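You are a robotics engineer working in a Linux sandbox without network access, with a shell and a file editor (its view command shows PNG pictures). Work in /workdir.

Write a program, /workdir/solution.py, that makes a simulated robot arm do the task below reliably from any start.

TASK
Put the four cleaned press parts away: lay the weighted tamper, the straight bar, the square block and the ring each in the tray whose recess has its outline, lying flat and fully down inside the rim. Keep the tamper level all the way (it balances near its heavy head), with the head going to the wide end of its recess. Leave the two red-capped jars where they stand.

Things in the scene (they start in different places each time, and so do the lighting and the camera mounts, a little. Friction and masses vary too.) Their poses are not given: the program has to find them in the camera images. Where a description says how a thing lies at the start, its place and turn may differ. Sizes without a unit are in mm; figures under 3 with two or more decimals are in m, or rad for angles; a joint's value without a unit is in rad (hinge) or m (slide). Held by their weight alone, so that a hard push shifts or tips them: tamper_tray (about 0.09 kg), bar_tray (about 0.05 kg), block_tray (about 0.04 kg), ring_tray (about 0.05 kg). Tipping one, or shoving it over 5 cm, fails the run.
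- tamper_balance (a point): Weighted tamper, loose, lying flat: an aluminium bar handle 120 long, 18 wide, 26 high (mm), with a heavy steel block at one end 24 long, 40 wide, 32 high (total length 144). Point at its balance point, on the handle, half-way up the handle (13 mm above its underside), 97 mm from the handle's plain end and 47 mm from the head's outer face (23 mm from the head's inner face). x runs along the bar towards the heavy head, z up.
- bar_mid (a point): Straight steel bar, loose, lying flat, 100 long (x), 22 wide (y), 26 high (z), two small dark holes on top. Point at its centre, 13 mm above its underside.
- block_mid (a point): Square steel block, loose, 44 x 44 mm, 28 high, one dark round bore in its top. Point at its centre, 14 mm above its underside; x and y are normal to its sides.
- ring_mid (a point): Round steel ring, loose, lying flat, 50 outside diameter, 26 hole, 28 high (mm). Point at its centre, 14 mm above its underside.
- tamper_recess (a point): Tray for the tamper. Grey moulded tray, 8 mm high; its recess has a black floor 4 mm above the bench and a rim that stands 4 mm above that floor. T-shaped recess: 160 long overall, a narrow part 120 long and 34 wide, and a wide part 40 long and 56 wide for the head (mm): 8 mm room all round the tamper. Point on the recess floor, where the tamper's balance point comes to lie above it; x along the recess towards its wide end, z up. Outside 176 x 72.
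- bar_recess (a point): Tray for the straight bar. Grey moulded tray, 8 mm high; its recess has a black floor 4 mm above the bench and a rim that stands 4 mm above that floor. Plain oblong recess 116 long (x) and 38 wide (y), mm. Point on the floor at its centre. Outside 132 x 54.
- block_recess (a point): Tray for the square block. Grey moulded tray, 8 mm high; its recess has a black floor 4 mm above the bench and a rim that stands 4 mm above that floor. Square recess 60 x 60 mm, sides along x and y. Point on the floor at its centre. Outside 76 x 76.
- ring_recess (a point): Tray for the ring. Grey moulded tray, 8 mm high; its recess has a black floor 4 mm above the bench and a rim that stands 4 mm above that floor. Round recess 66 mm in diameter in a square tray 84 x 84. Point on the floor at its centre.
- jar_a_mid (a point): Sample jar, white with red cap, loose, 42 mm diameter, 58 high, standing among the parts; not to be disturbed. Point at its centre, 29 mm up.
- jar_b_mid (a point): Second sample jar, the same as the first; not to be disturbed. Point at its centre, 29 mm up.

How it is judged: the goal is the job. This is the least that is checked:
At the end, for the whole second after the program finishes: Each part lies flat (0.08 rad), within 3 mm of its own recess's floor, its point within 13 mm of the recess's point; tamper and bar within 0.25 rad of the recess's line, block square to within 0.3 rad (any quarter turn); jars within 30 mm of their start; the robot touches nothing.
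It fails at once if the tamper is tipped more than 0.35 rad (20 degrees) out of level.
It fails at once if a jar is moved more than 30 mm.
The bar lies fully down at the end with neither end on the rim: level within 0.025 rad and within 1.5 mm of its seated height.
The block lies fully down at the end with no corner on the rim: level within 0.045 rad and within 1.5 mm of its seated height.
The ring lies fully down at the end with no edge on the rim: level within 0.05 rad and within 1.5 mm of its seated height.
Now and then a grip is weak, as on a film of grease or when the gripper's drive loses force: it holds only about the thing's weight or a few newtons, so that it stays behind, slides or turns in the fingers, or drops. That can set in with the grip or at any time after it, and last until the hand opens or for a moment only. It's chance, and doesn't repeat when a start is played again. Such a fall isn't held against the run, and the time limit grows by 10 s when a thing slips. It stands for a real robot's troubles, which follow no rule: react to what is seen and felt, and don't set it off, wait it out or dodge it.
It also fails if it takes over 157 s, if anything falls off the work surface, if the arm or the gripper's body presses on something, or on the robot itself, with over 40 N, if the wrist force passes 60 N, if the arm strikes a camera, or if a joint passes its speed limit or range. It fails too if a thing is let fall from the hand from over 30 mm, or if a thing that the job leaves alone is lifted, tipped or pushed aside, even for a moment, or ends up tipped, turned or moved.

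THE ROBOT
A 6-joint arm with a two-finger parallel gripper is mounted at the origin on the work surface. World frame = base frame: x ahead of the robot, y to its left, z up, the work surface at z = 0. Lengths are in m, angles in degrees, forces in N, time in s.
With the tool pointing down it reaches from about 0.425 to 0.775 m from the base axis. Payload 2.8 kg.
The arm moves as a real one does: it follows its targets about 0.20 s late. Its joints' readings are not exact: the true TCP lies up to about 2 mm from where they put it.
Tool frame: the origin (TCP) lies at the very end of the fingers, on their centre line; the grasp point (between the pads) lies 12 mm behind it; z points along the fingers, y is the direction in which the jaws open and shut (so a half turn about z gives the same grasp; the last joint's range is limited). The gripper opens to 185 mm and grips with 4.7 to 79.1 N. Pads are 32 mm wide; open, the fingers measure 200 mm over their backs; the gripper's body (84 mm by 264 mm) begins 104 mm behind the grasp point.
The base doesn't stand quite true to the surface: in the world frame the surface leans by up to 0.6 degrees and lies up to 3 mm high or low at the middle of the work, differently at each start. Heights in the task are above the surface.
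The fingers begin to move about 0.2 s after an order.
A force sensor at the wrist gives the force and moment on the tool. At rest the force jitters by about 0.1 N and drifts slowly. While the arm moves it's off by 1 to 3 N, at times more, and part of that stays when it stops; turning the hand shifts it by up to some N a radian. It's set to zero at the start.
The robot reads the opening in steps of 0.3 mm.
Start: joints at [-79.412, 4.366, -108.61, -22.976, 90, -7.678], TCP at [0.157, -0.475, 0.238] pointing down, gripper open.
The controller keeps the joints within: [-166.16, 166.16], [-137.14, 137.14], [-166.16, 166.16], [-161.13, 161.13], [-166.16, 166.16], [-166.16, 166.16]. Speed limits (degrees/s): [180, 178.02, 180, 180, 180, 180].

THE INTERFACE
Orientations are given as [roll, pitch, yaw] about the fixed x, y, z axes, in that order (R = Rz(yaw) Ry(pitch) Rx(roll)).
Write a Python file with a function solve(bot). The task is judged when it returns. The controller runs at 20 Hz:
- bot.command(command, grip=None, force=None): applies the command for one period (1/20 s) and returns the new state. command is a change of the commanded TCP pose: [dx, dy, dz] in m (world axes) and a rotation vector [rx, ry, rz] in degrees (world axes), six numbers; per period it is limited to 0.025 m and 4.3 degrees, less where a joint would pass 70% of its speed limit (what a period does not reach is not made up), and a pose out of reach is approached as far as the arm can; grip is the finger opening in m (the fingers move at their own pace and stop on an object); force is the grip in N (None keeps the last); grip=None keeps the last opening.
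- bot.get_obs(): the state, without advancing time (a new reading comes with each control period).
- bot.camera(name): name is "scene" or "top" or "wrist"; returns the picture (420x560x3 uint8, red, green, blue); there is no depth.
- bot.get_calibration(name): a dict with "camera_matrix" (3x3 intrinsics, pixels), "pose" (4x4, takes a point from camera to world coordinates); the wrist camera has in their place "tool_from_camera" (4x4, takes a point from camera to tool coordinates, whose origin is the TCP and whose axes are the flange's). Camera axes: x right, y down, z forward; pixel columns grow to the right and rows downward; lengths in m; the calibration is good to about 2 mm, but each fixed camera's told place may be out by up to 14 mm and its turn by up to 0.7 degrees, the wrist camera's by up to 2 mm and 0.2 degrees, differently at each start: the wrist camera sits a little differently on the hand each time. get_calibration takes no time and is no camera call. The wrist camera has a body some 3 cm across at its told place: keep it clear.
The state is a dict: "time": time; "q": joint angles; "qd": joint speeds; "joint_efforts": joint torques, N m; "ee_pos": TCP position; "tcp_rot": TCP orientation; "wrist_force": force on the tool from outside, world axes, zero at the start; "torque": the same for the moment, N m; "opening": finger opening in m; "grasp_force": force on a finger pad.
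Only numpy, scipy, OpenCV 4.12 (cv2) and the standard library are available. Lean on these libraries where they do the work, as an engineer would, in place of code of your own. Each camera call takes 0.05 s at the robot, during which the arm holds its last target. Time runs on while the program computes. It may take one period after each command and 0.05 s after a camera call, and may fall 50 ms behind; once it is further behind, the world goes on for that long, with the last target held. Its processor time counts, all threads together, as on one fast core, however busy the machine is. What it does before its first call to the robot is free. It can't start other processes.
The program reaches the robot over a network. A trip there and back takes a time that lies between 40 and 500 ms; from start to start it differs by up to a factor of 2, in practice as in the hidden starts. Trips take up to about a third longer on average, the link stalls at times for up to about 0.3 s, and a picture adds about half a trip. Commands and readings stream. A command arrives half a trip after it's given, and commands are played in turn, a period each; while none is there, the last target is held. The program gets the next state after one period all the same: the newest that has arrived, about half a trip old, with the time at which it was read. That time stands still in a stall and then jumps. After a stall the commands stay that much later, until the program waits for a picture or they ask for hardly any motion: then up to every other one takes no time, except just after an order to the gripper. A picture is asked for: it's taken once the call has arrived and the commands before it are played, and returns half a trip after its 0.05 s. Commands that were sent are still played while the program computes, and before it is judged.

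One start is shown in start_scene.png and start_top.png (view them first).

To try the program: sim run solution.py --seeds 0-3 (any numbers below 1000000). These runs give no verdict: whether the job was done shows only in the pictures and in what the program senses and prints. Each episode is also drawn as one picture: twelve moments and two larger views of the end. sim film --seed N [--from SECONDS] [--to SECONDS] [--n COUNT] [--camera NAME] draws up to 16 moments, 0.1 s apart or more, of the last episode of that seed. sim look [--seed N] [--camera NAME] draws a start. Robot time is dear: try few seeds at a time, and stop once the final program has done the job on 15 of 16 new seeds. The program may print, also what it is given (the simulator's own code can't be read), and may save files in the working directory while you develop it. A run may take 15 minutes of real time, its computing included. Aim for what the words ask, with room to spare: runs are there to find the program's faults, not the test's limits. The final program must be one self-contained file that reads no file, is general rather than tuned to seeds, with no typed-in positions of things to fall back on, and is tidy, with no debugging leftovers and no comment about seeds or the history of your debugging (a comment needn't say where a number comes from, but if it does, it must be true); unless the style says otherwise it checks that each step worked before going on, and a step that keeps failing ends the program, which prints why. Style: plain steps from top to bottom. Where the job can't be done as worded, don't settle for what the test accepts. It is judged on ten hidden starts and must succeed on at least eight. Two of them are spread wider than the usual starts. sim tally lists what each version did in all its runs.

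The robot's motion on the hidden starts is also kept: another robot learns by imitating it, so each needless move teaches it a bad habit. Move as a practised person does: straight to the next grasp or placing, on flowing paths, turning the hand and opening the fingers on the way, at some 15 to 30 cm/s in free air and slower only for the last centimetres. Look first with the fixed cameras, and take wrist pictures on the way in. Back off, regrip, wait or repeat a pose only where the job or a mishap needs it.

View /workdir/start_scene.png

View /workdir/start_top.png

```bash
cd /workdir; ls -la; sim --help; sim run --help; sim look --help; sim film --help; nproc; python3 -V
```

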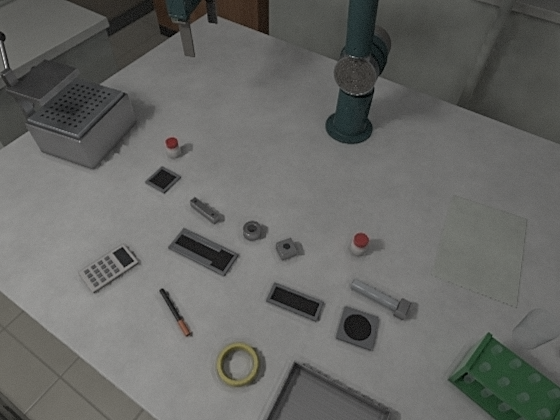

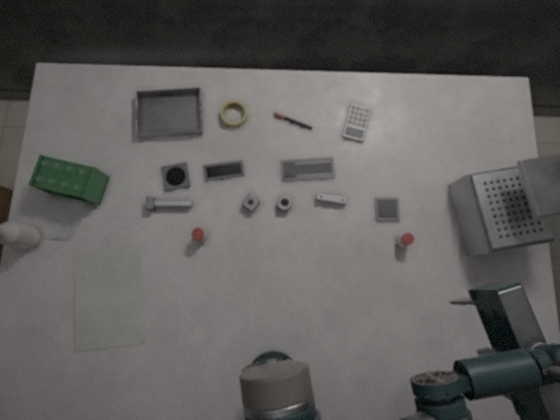

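```text
total 592
drwxr-xr-x  3 agent agent   4096 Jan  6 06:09 .
drwxr-xr-x 23 root  root    4096 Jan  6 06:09 ..
drwxr-xr-x  2 agent agent   4096 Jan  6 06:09 pics
-rw-r--r--  1 agent agent 309077 Jan  1  1970 start_scene.png
-rw-r--r--  1 agent agent 279098 Jan  1  1970 start_top.png
usage: sim [-h] {run,look,film,tally} ...

positional arguments:
  {run,look,film,tally}

options:
  -h, --help            show this help message and exit
usage: sim run [-h] [--seeds SEEDS] [--film] program

positional arguments:
  program

options:
  -h, --help     show this help message and exit
  --seeds SEEDS
  --film
usage: sim look [-h] [--seed SEED] [--camera CAMERA]

options:
  -h, --help       show this help message and exit
  --seed SEED
  --camera CAMERA
usage: sim film [-h] [--seed SEED] [--from START] [--to STOP] [--n N]
                [--camera CAMERA]

options:
  -h, --help       show this help message and exit
  --seed SEED
  --from START
  --to STOP
  --n N
  --camera CAMERA
4
Python 3.13.15
```

```bash
cd /workdir; for s in 0 1 2 3; do sim look --seed $s; done; sim look --seed 0 --camera wrist;  sim look --seed 0 --camera top; ls pics; python3 -c "import cv2,scipy,numpy;print(cv2.__version__,scipy.__version__,numpy.__version__)"; pip list 2>/dev/null; sim tally
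```

```text
picture: /workdir/pics/look_1.png
picture: /workdir/pics/look_2.png
picture: /workdir/pics/look_3.png
picture: /workdir/pics/look_4.png
picture: /workdir/pics/look_5.png
picture: /workdir/pics/look_6.png
look_1.png
look_2.png
look_3.png
look_4.png
look_5.png
look_6.png
4.12.0 1.16.1 2.3.5
no runs yet
```

```bash
cd /workdir; for s in 1 2 3 4 5; do sim look --seed $s --camera top; done; python3 -c "
import cv2,numpy as np
I=[cv2.imread(f'pics/look_{i}.png') for i in range(1,12)]
print([i.shape for i in I])"
```

View /workdir/pics/look_1.png

View /workdir/pics/look_5.png

```text
picture: /workdir/pics/look_7.png
picture: /workdir/pics/look_8.png
picture: /workdir/pics/look_9.png
picture: /workdir/pics/look_10.png
picture: /workdir/pics/look_11.png
[(420, 560, 3), (420, 560, 3), (420, 560, 3), (420, 560, 3), (420, 560, 3), (420, 560, 3), (420, 560, 3), (420, 560, 3), (420, 560, 3), (420, 560, 3), (420, 560, 3)]
```

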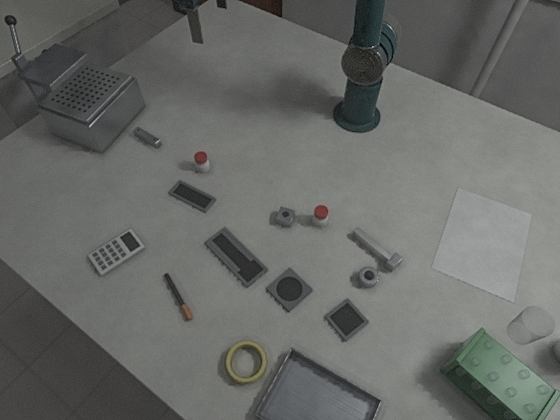

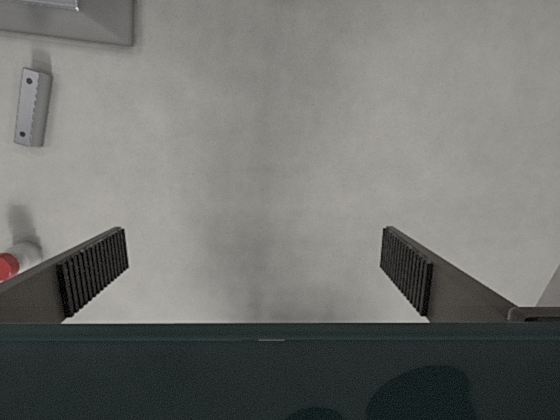

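```bash
cd /workdir; python3 -c "
import cv2,numpy as np
I=[cv2.imread(f'pics/look_{i}.png') for i in range(1,12)]
T=[cv2.resize(i[70:310,40:520],None,fx=2,fy=2,interpolation=cv2.INTER_CUBIC) for i in I[5:]]
cv2.imwrite('m.png',np.vstack([np.hstack(T[k:k+2]) for k in (0,2,4)]))
cv2.imwrite('m2.png',cv2.resize(np.vstack([np.hstack(I[k:k+2]) for k in (0,2)]),None,fx=1.6,fy=1.6,interpolation=cv2.INTER_CUBIC))"
cat > probe.py <<'E'
import numpy as np, pickle, time, os
def solve(bot):
    np.set_printoptions(precision=4,suppress=True)
    print(bot.get_obs())
    d={}
    for n in ("scene","top","wrist"):
        c=bot.get_calibration(n); print(n,c)
        d[n]=(c,[bot.camera(n) for _ in range(3)])
        print(bot.get_obs()['time'])
    os.makedirs('data',exist_ok=True)
    pickle.dump(d,open('data/start_%d.pkl'%(abs(d['top'][0]['pose'][0][3])*1e9%1e6),'wb'))
E
mkdir -p data; sim run probe.py --seeds 0; ls data; sim tally
```

View /workdir/m.png

View /workdir/m2.png

```text
seed 0: ran (3.88 s)
  peaks (forces smoothed over 0.04 s; joint_speed as a share of its limit): {'wrist_N': 0.14, 'joint_speed': 0.0}
  printed:
    {'time': 0.0, 'q': array([ -79.413 ,    4.3966, -108.6566,  -22.9452,   90.0003,   -7.6805]), 'qd': array([ 0.0816, -0.0513, -0.1691, -0.081 , -0.1521, -0.0074]), 'joint_efforts': array([ -0.0168, -27.4508,  23.8102,  -5.4434,  -0.0098,   0.0141]), 'ee_pos': array([ 0.1566, -0.4743,  0.2377]), 'tcp_rot': array([-179.9853,    0.107 ,  -71.7324]), 'wrist_force': array([0., 0., 0.]), 'torque': array([-0.0001, -0.0008,  0.0005]), 'grasp_force': 0.0, 'opening': 0.184704}
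    scene {'camera_matrix': array([[416.0671,   0.    , 274.7665],
           [  0.    , 416.0671, 210.9008],
           [  0.    ,   0.    ,   1.    ]]), 'pose': array([[-0.5795,  0.6719, -0.4613,  1.0118],
           [ 0.8148,  0.4902, -0.3096,  0.3738],
           [ 0.0181, -0.5553, -0.8315,  0.9981],
           [ 0.    ,  0.    ,  0.    ,  1.    ]])}
    0.775
    top {'camera_matrix': array([[363.232 ,   0.    , 273.3772],
           [  0.    , 363.232 , 212.5573],
           [  0.    ,   0.    ,   1.    ]]), 'pose': array([[-0.0297, -0.9741,  0.2243,  0.2547],
           [-0.9995,  0.0308,  0.0016,  0.0009],
           [-0.0084, -0.2241, -0.9745,  1.1707],
           [ 0.    ,  0.    ,  0.    ,  1.    ]])}
    1.6667
    wrist {'camera_matrix': array([[302.4936,   0.    , 275.0408],
           [  0.    , 302.4936, 211.1285],
           [  0.    ,   0.    ,   1.    ]]), 'tool_from_camera': array([[ 0.0007, -0.9741, -0.2261,  0.0736],
           [ 1.    ,  0.0008, -0.0003,  0.016 ],
           [ 0.0005, -0.2261,  0.9741, -0.211 ],
           [ 0.    ,  0.    ,  0.    ,  1.    ]])}
    2.4667
1 run
start_669284.pkl
version 1, probe.py: 1 runs, on seeds 0; peak wrist force 0 N, highest fall 0 mm, largest shift of a thing to be left alone 0 mm
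The program as it stands hasn't run.
```

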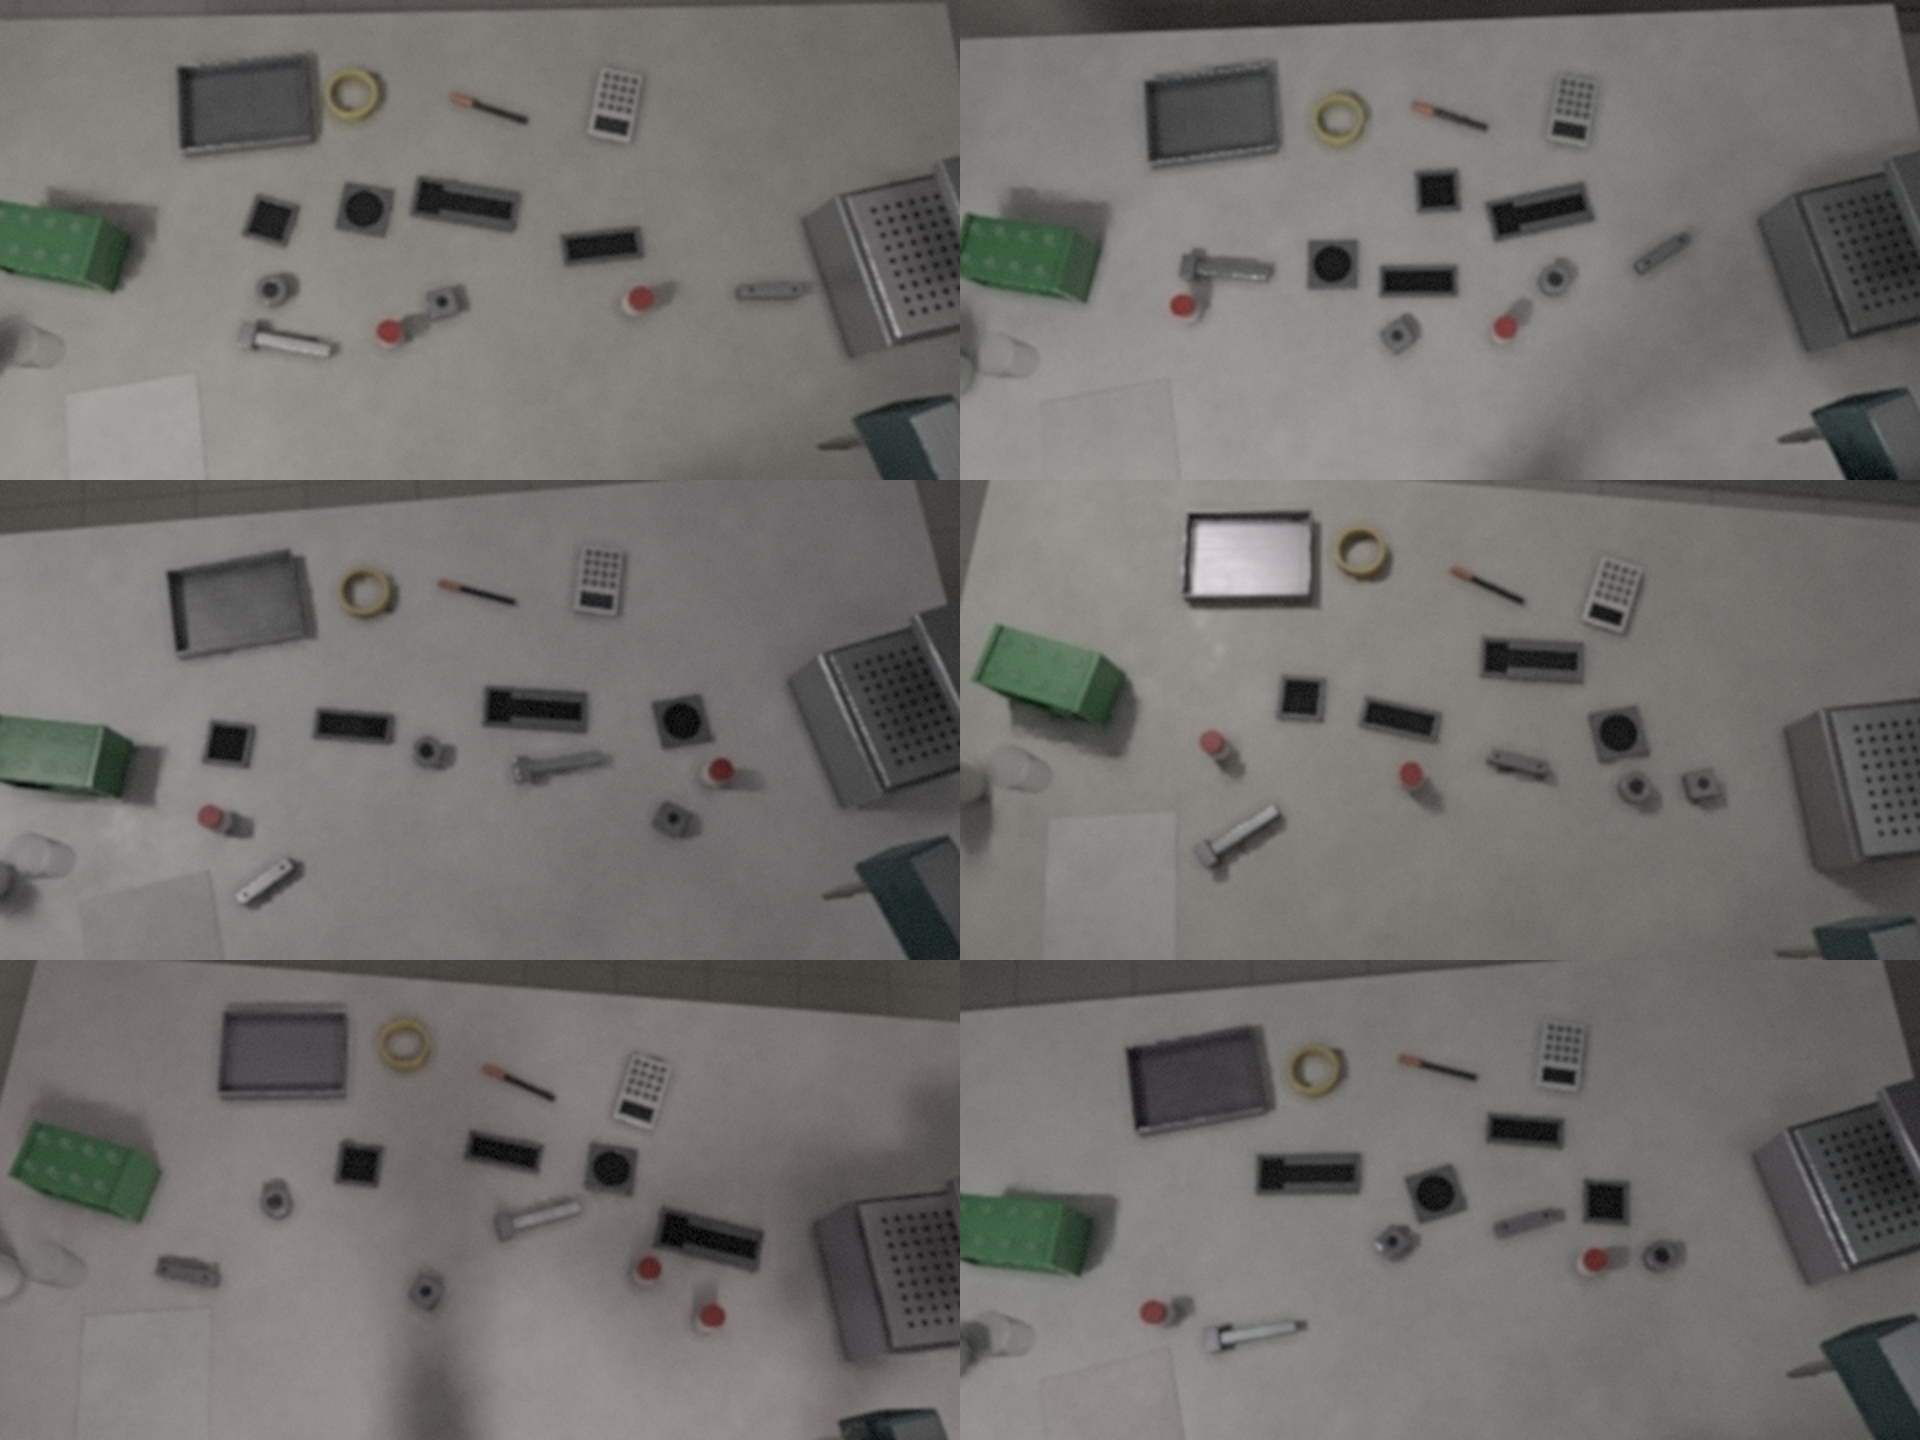

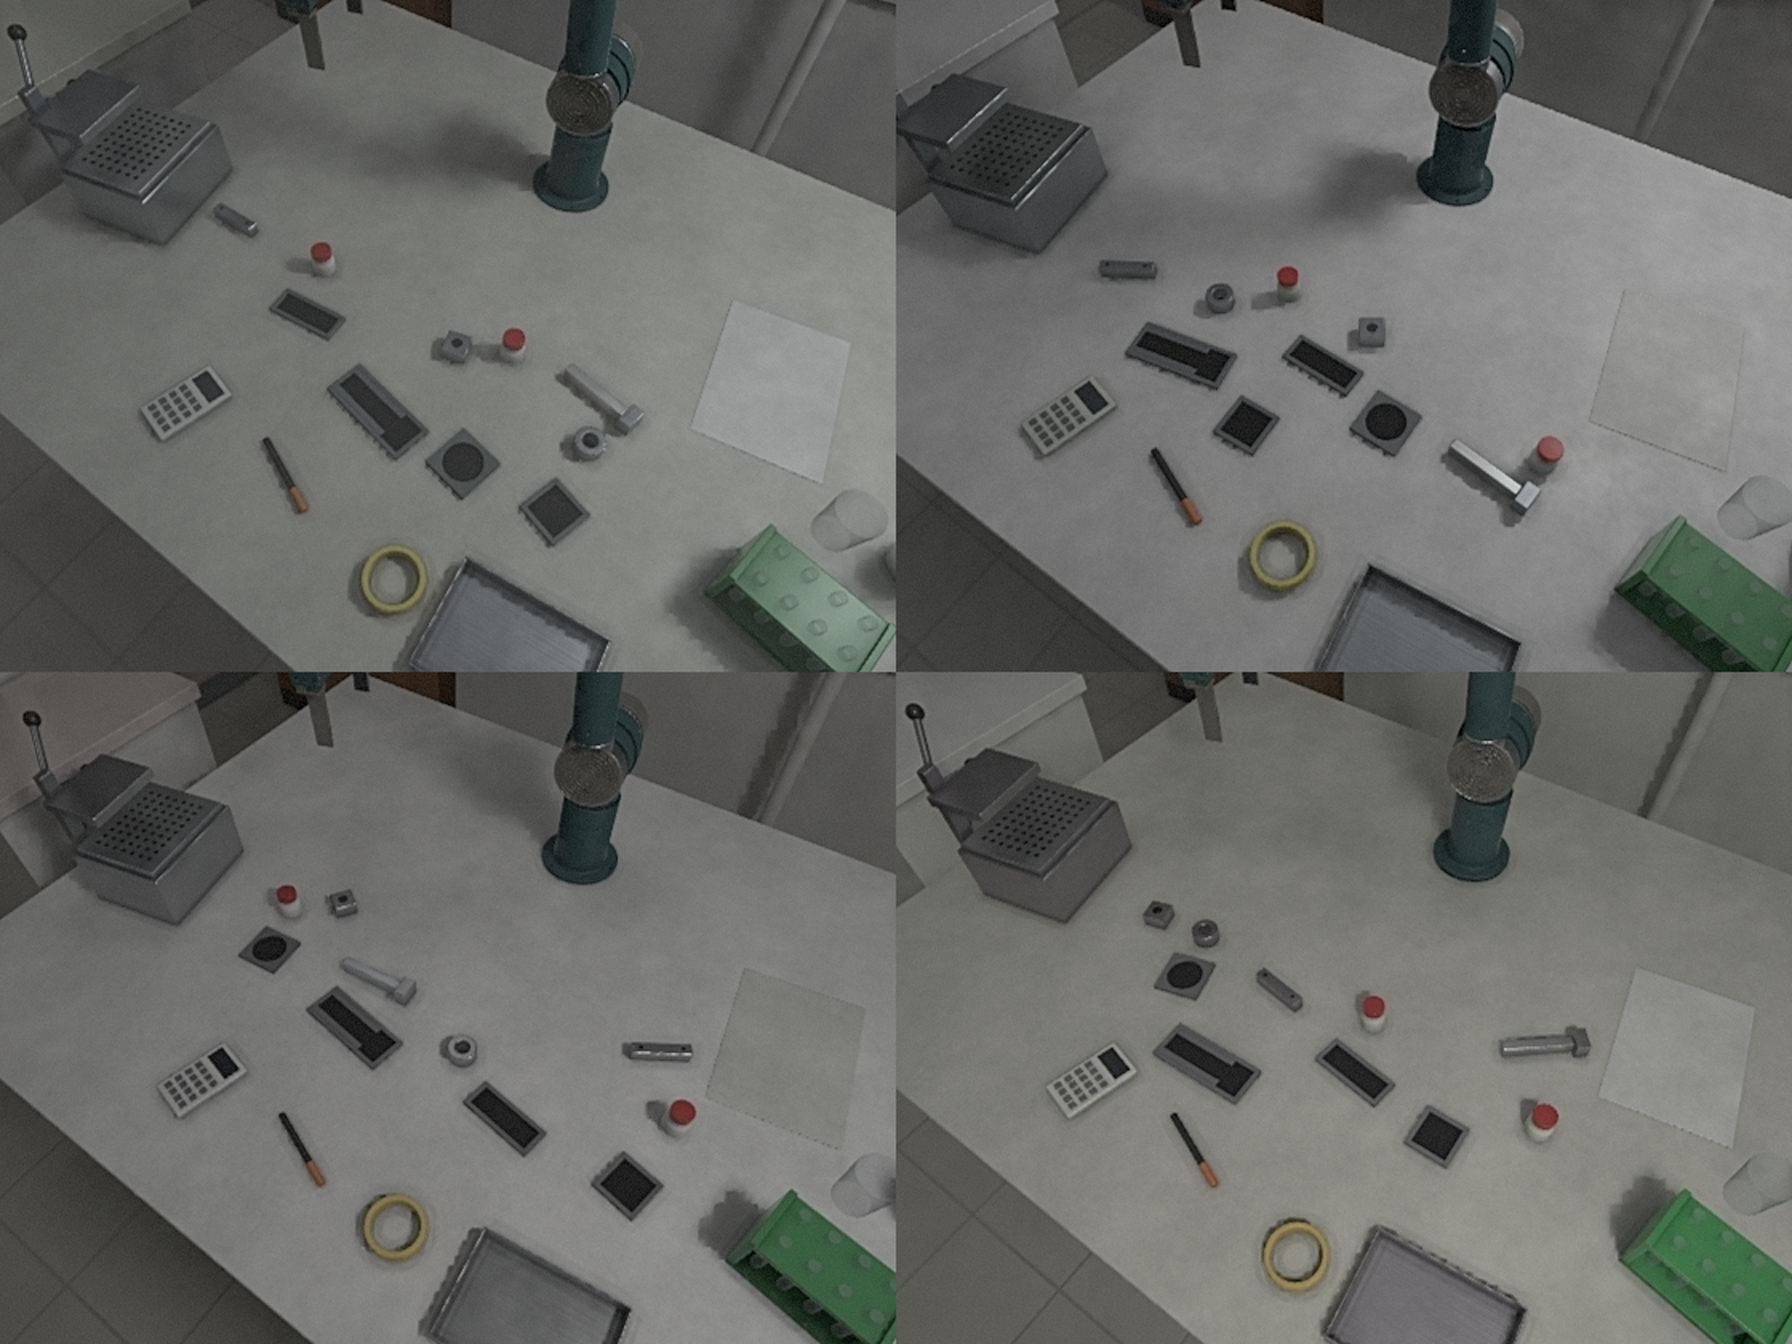

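```bash
cd /workdir; rm data/*; cat > probe.py <<'E'
import numpy as np, pickle
def solve(bot):
    d={}
    for n in ("scene","top"):
        d[n]=(bot.get_calibration(n),bot.camera(n))
    k=int(abs(d['top'][0]['pose'][0][3])*1e9%1e6)
    print(k,bot.get_obs()['time'])
    pickle.dump(d,open('data/start_%d.pkl'%k,'wb'))
E
sim run probe.py --seeds 0-13 > o.txt; python3 - <<'E'
import re,os
t=open('o.txt').read()
for s,k,tt in re.findall(r'seed (\d+):.*?printed:\s+(\d+) ([\d.]+)',t,re.S):
    os.rename(f'data/start_{k}.pkl',f'data/s{s}.pkl'); print(s,tt)
E
cat > v.py <<'E'
import pickle,cv2,numpy as np
def rect(c,img,z,res=.002):
    P=c['camera_matrix']@np.linalg.inv(c['pose'])[:3]
    A=np.array([[0,-res,.85],[-res,0,.75],[0,0,z],[0,0,1]])
    return cv2.warpPerspective(img,P@A,(750,330),flags=cv2.INTER_CUBIC|cv2.WARP_INVERSE_MAP)
R=[]
for s in range(6,11):
    d=pickle.load(open(f'data/s{s}.pkl','rb'))
    r=[rect(*d[n],.026) for n in('top','scene')]
    for i in r:
        for rad in(.425,.775): cv2.circle(i,(375,425),int(rad/.002),(255,255,0),1)
    R.append(np.hstack(r))
cv2.imwrite('m.png',cv2.convertScaleAbs(np.vstack(R)[...,::-1],alpha=1.4))
E
python3 v.py
```

View /workdir/m.png

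```text
0 0.5083
1 0.5167
2 0.5
3 0.4333
4 0.5167
5 0.7
6 0.4417
7 0.4667
8 0.675
9 0.6583
10 0.5417
11 0.35
12 0.5583
13 0.4417
```

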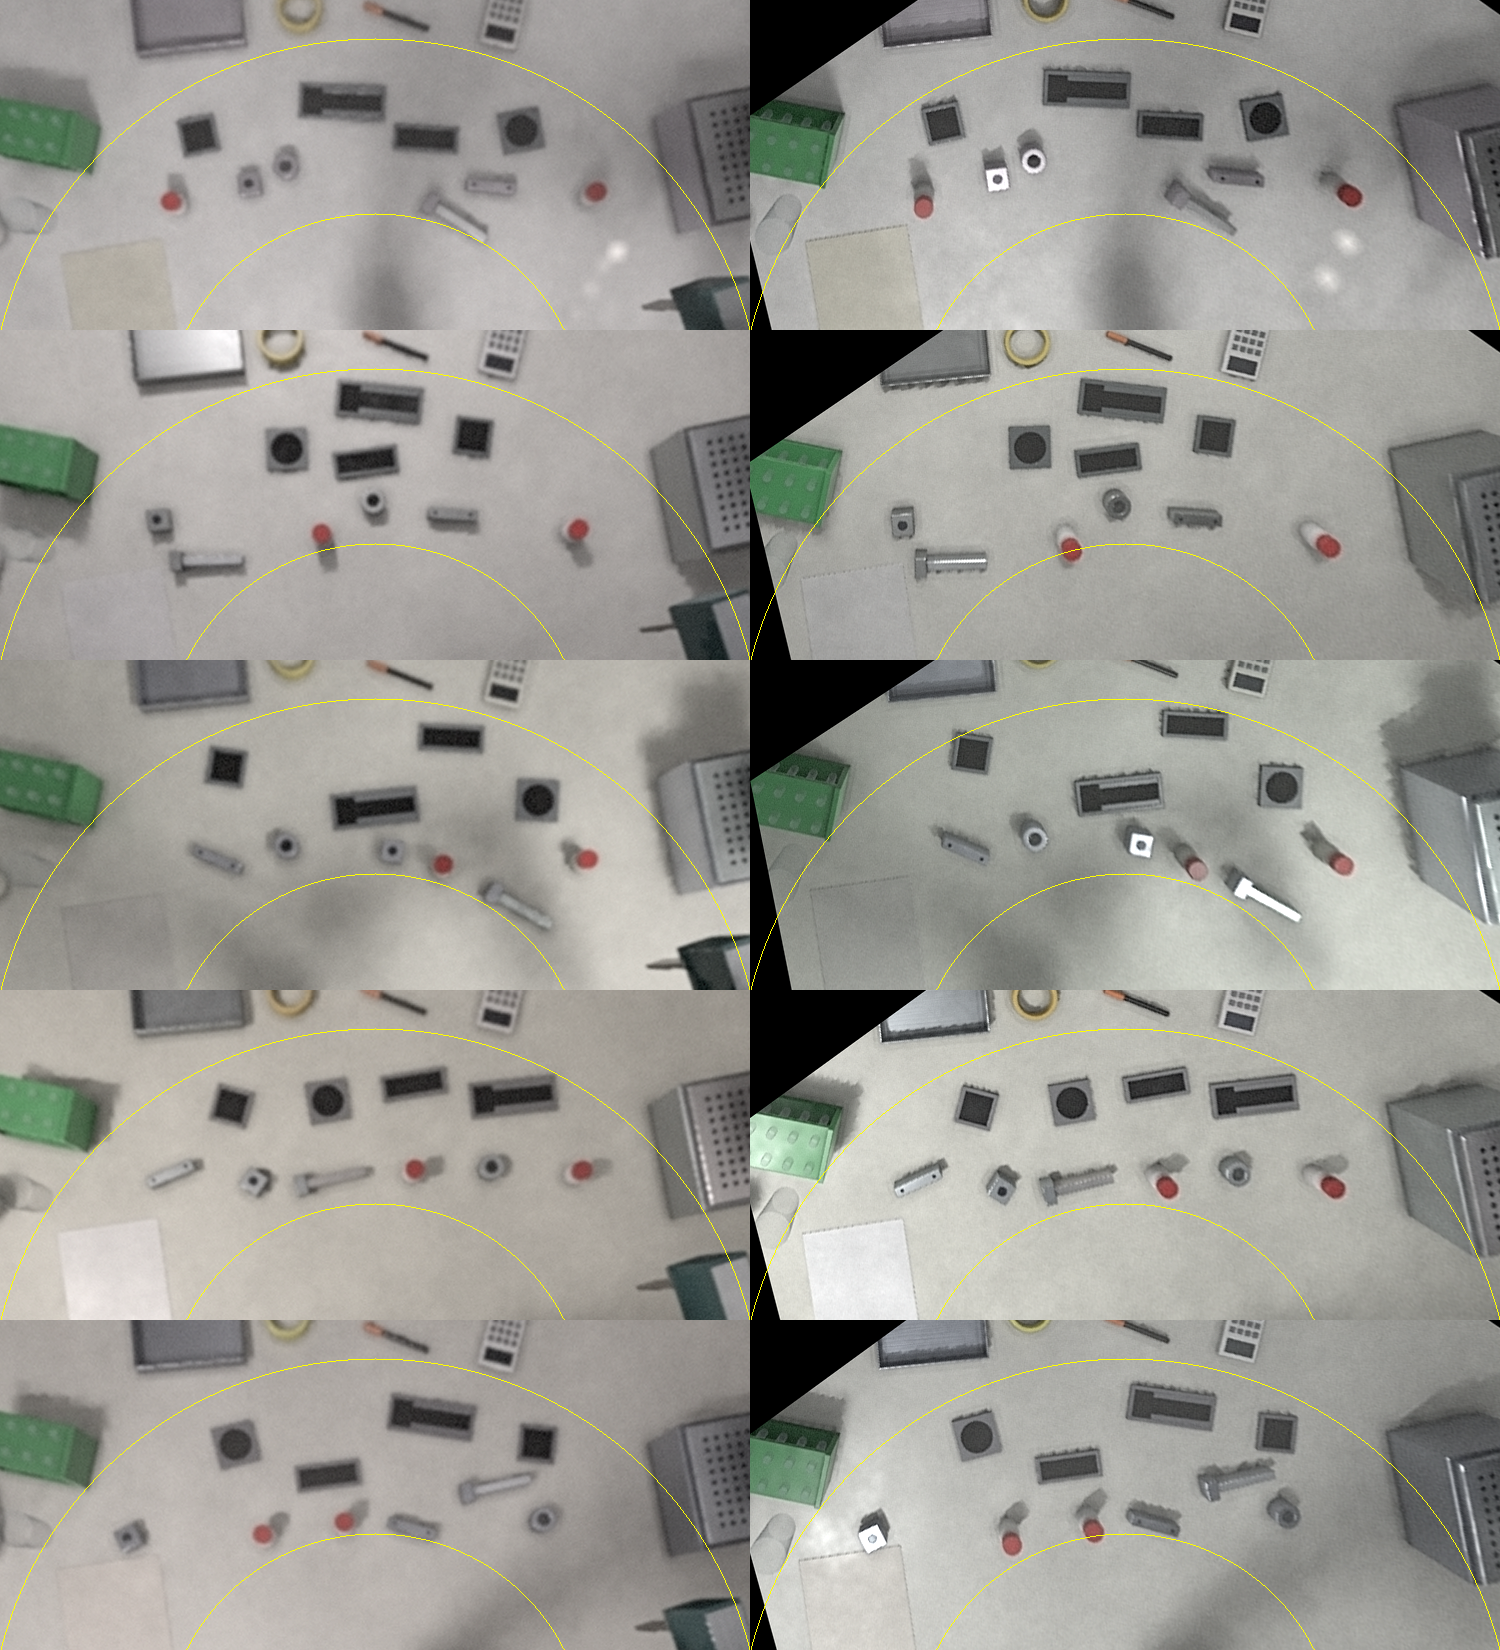

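```bash
cd /workdir; cat > v.py <<'E'
import pickle,cv2,numpy as np
def rect(c,img,z,res=.001):
    P=c['camera_matrix']@np.linalg.inv(c['pose'])[:3]
    A=np.array([[0,-res,.8],[-res,0,.6],[0,0,z],[0,0,1]])
    return cv2.warpPerspective(img,P@A,(1300,500),flags=cv2.INTER_CUBIC|cv2.WARP_INVERSE_MAP)
d=pickle.load(open(f'data/s9.pkl','rb'))
cv2.imwrite('m.png',cv2.convertScaleAbs(np.vstack([rect(*d[n],.026) for n in('top','scene')])[...,::-1],alpha=1.4))
E
python3 v.py
```

View /workdir/m.png

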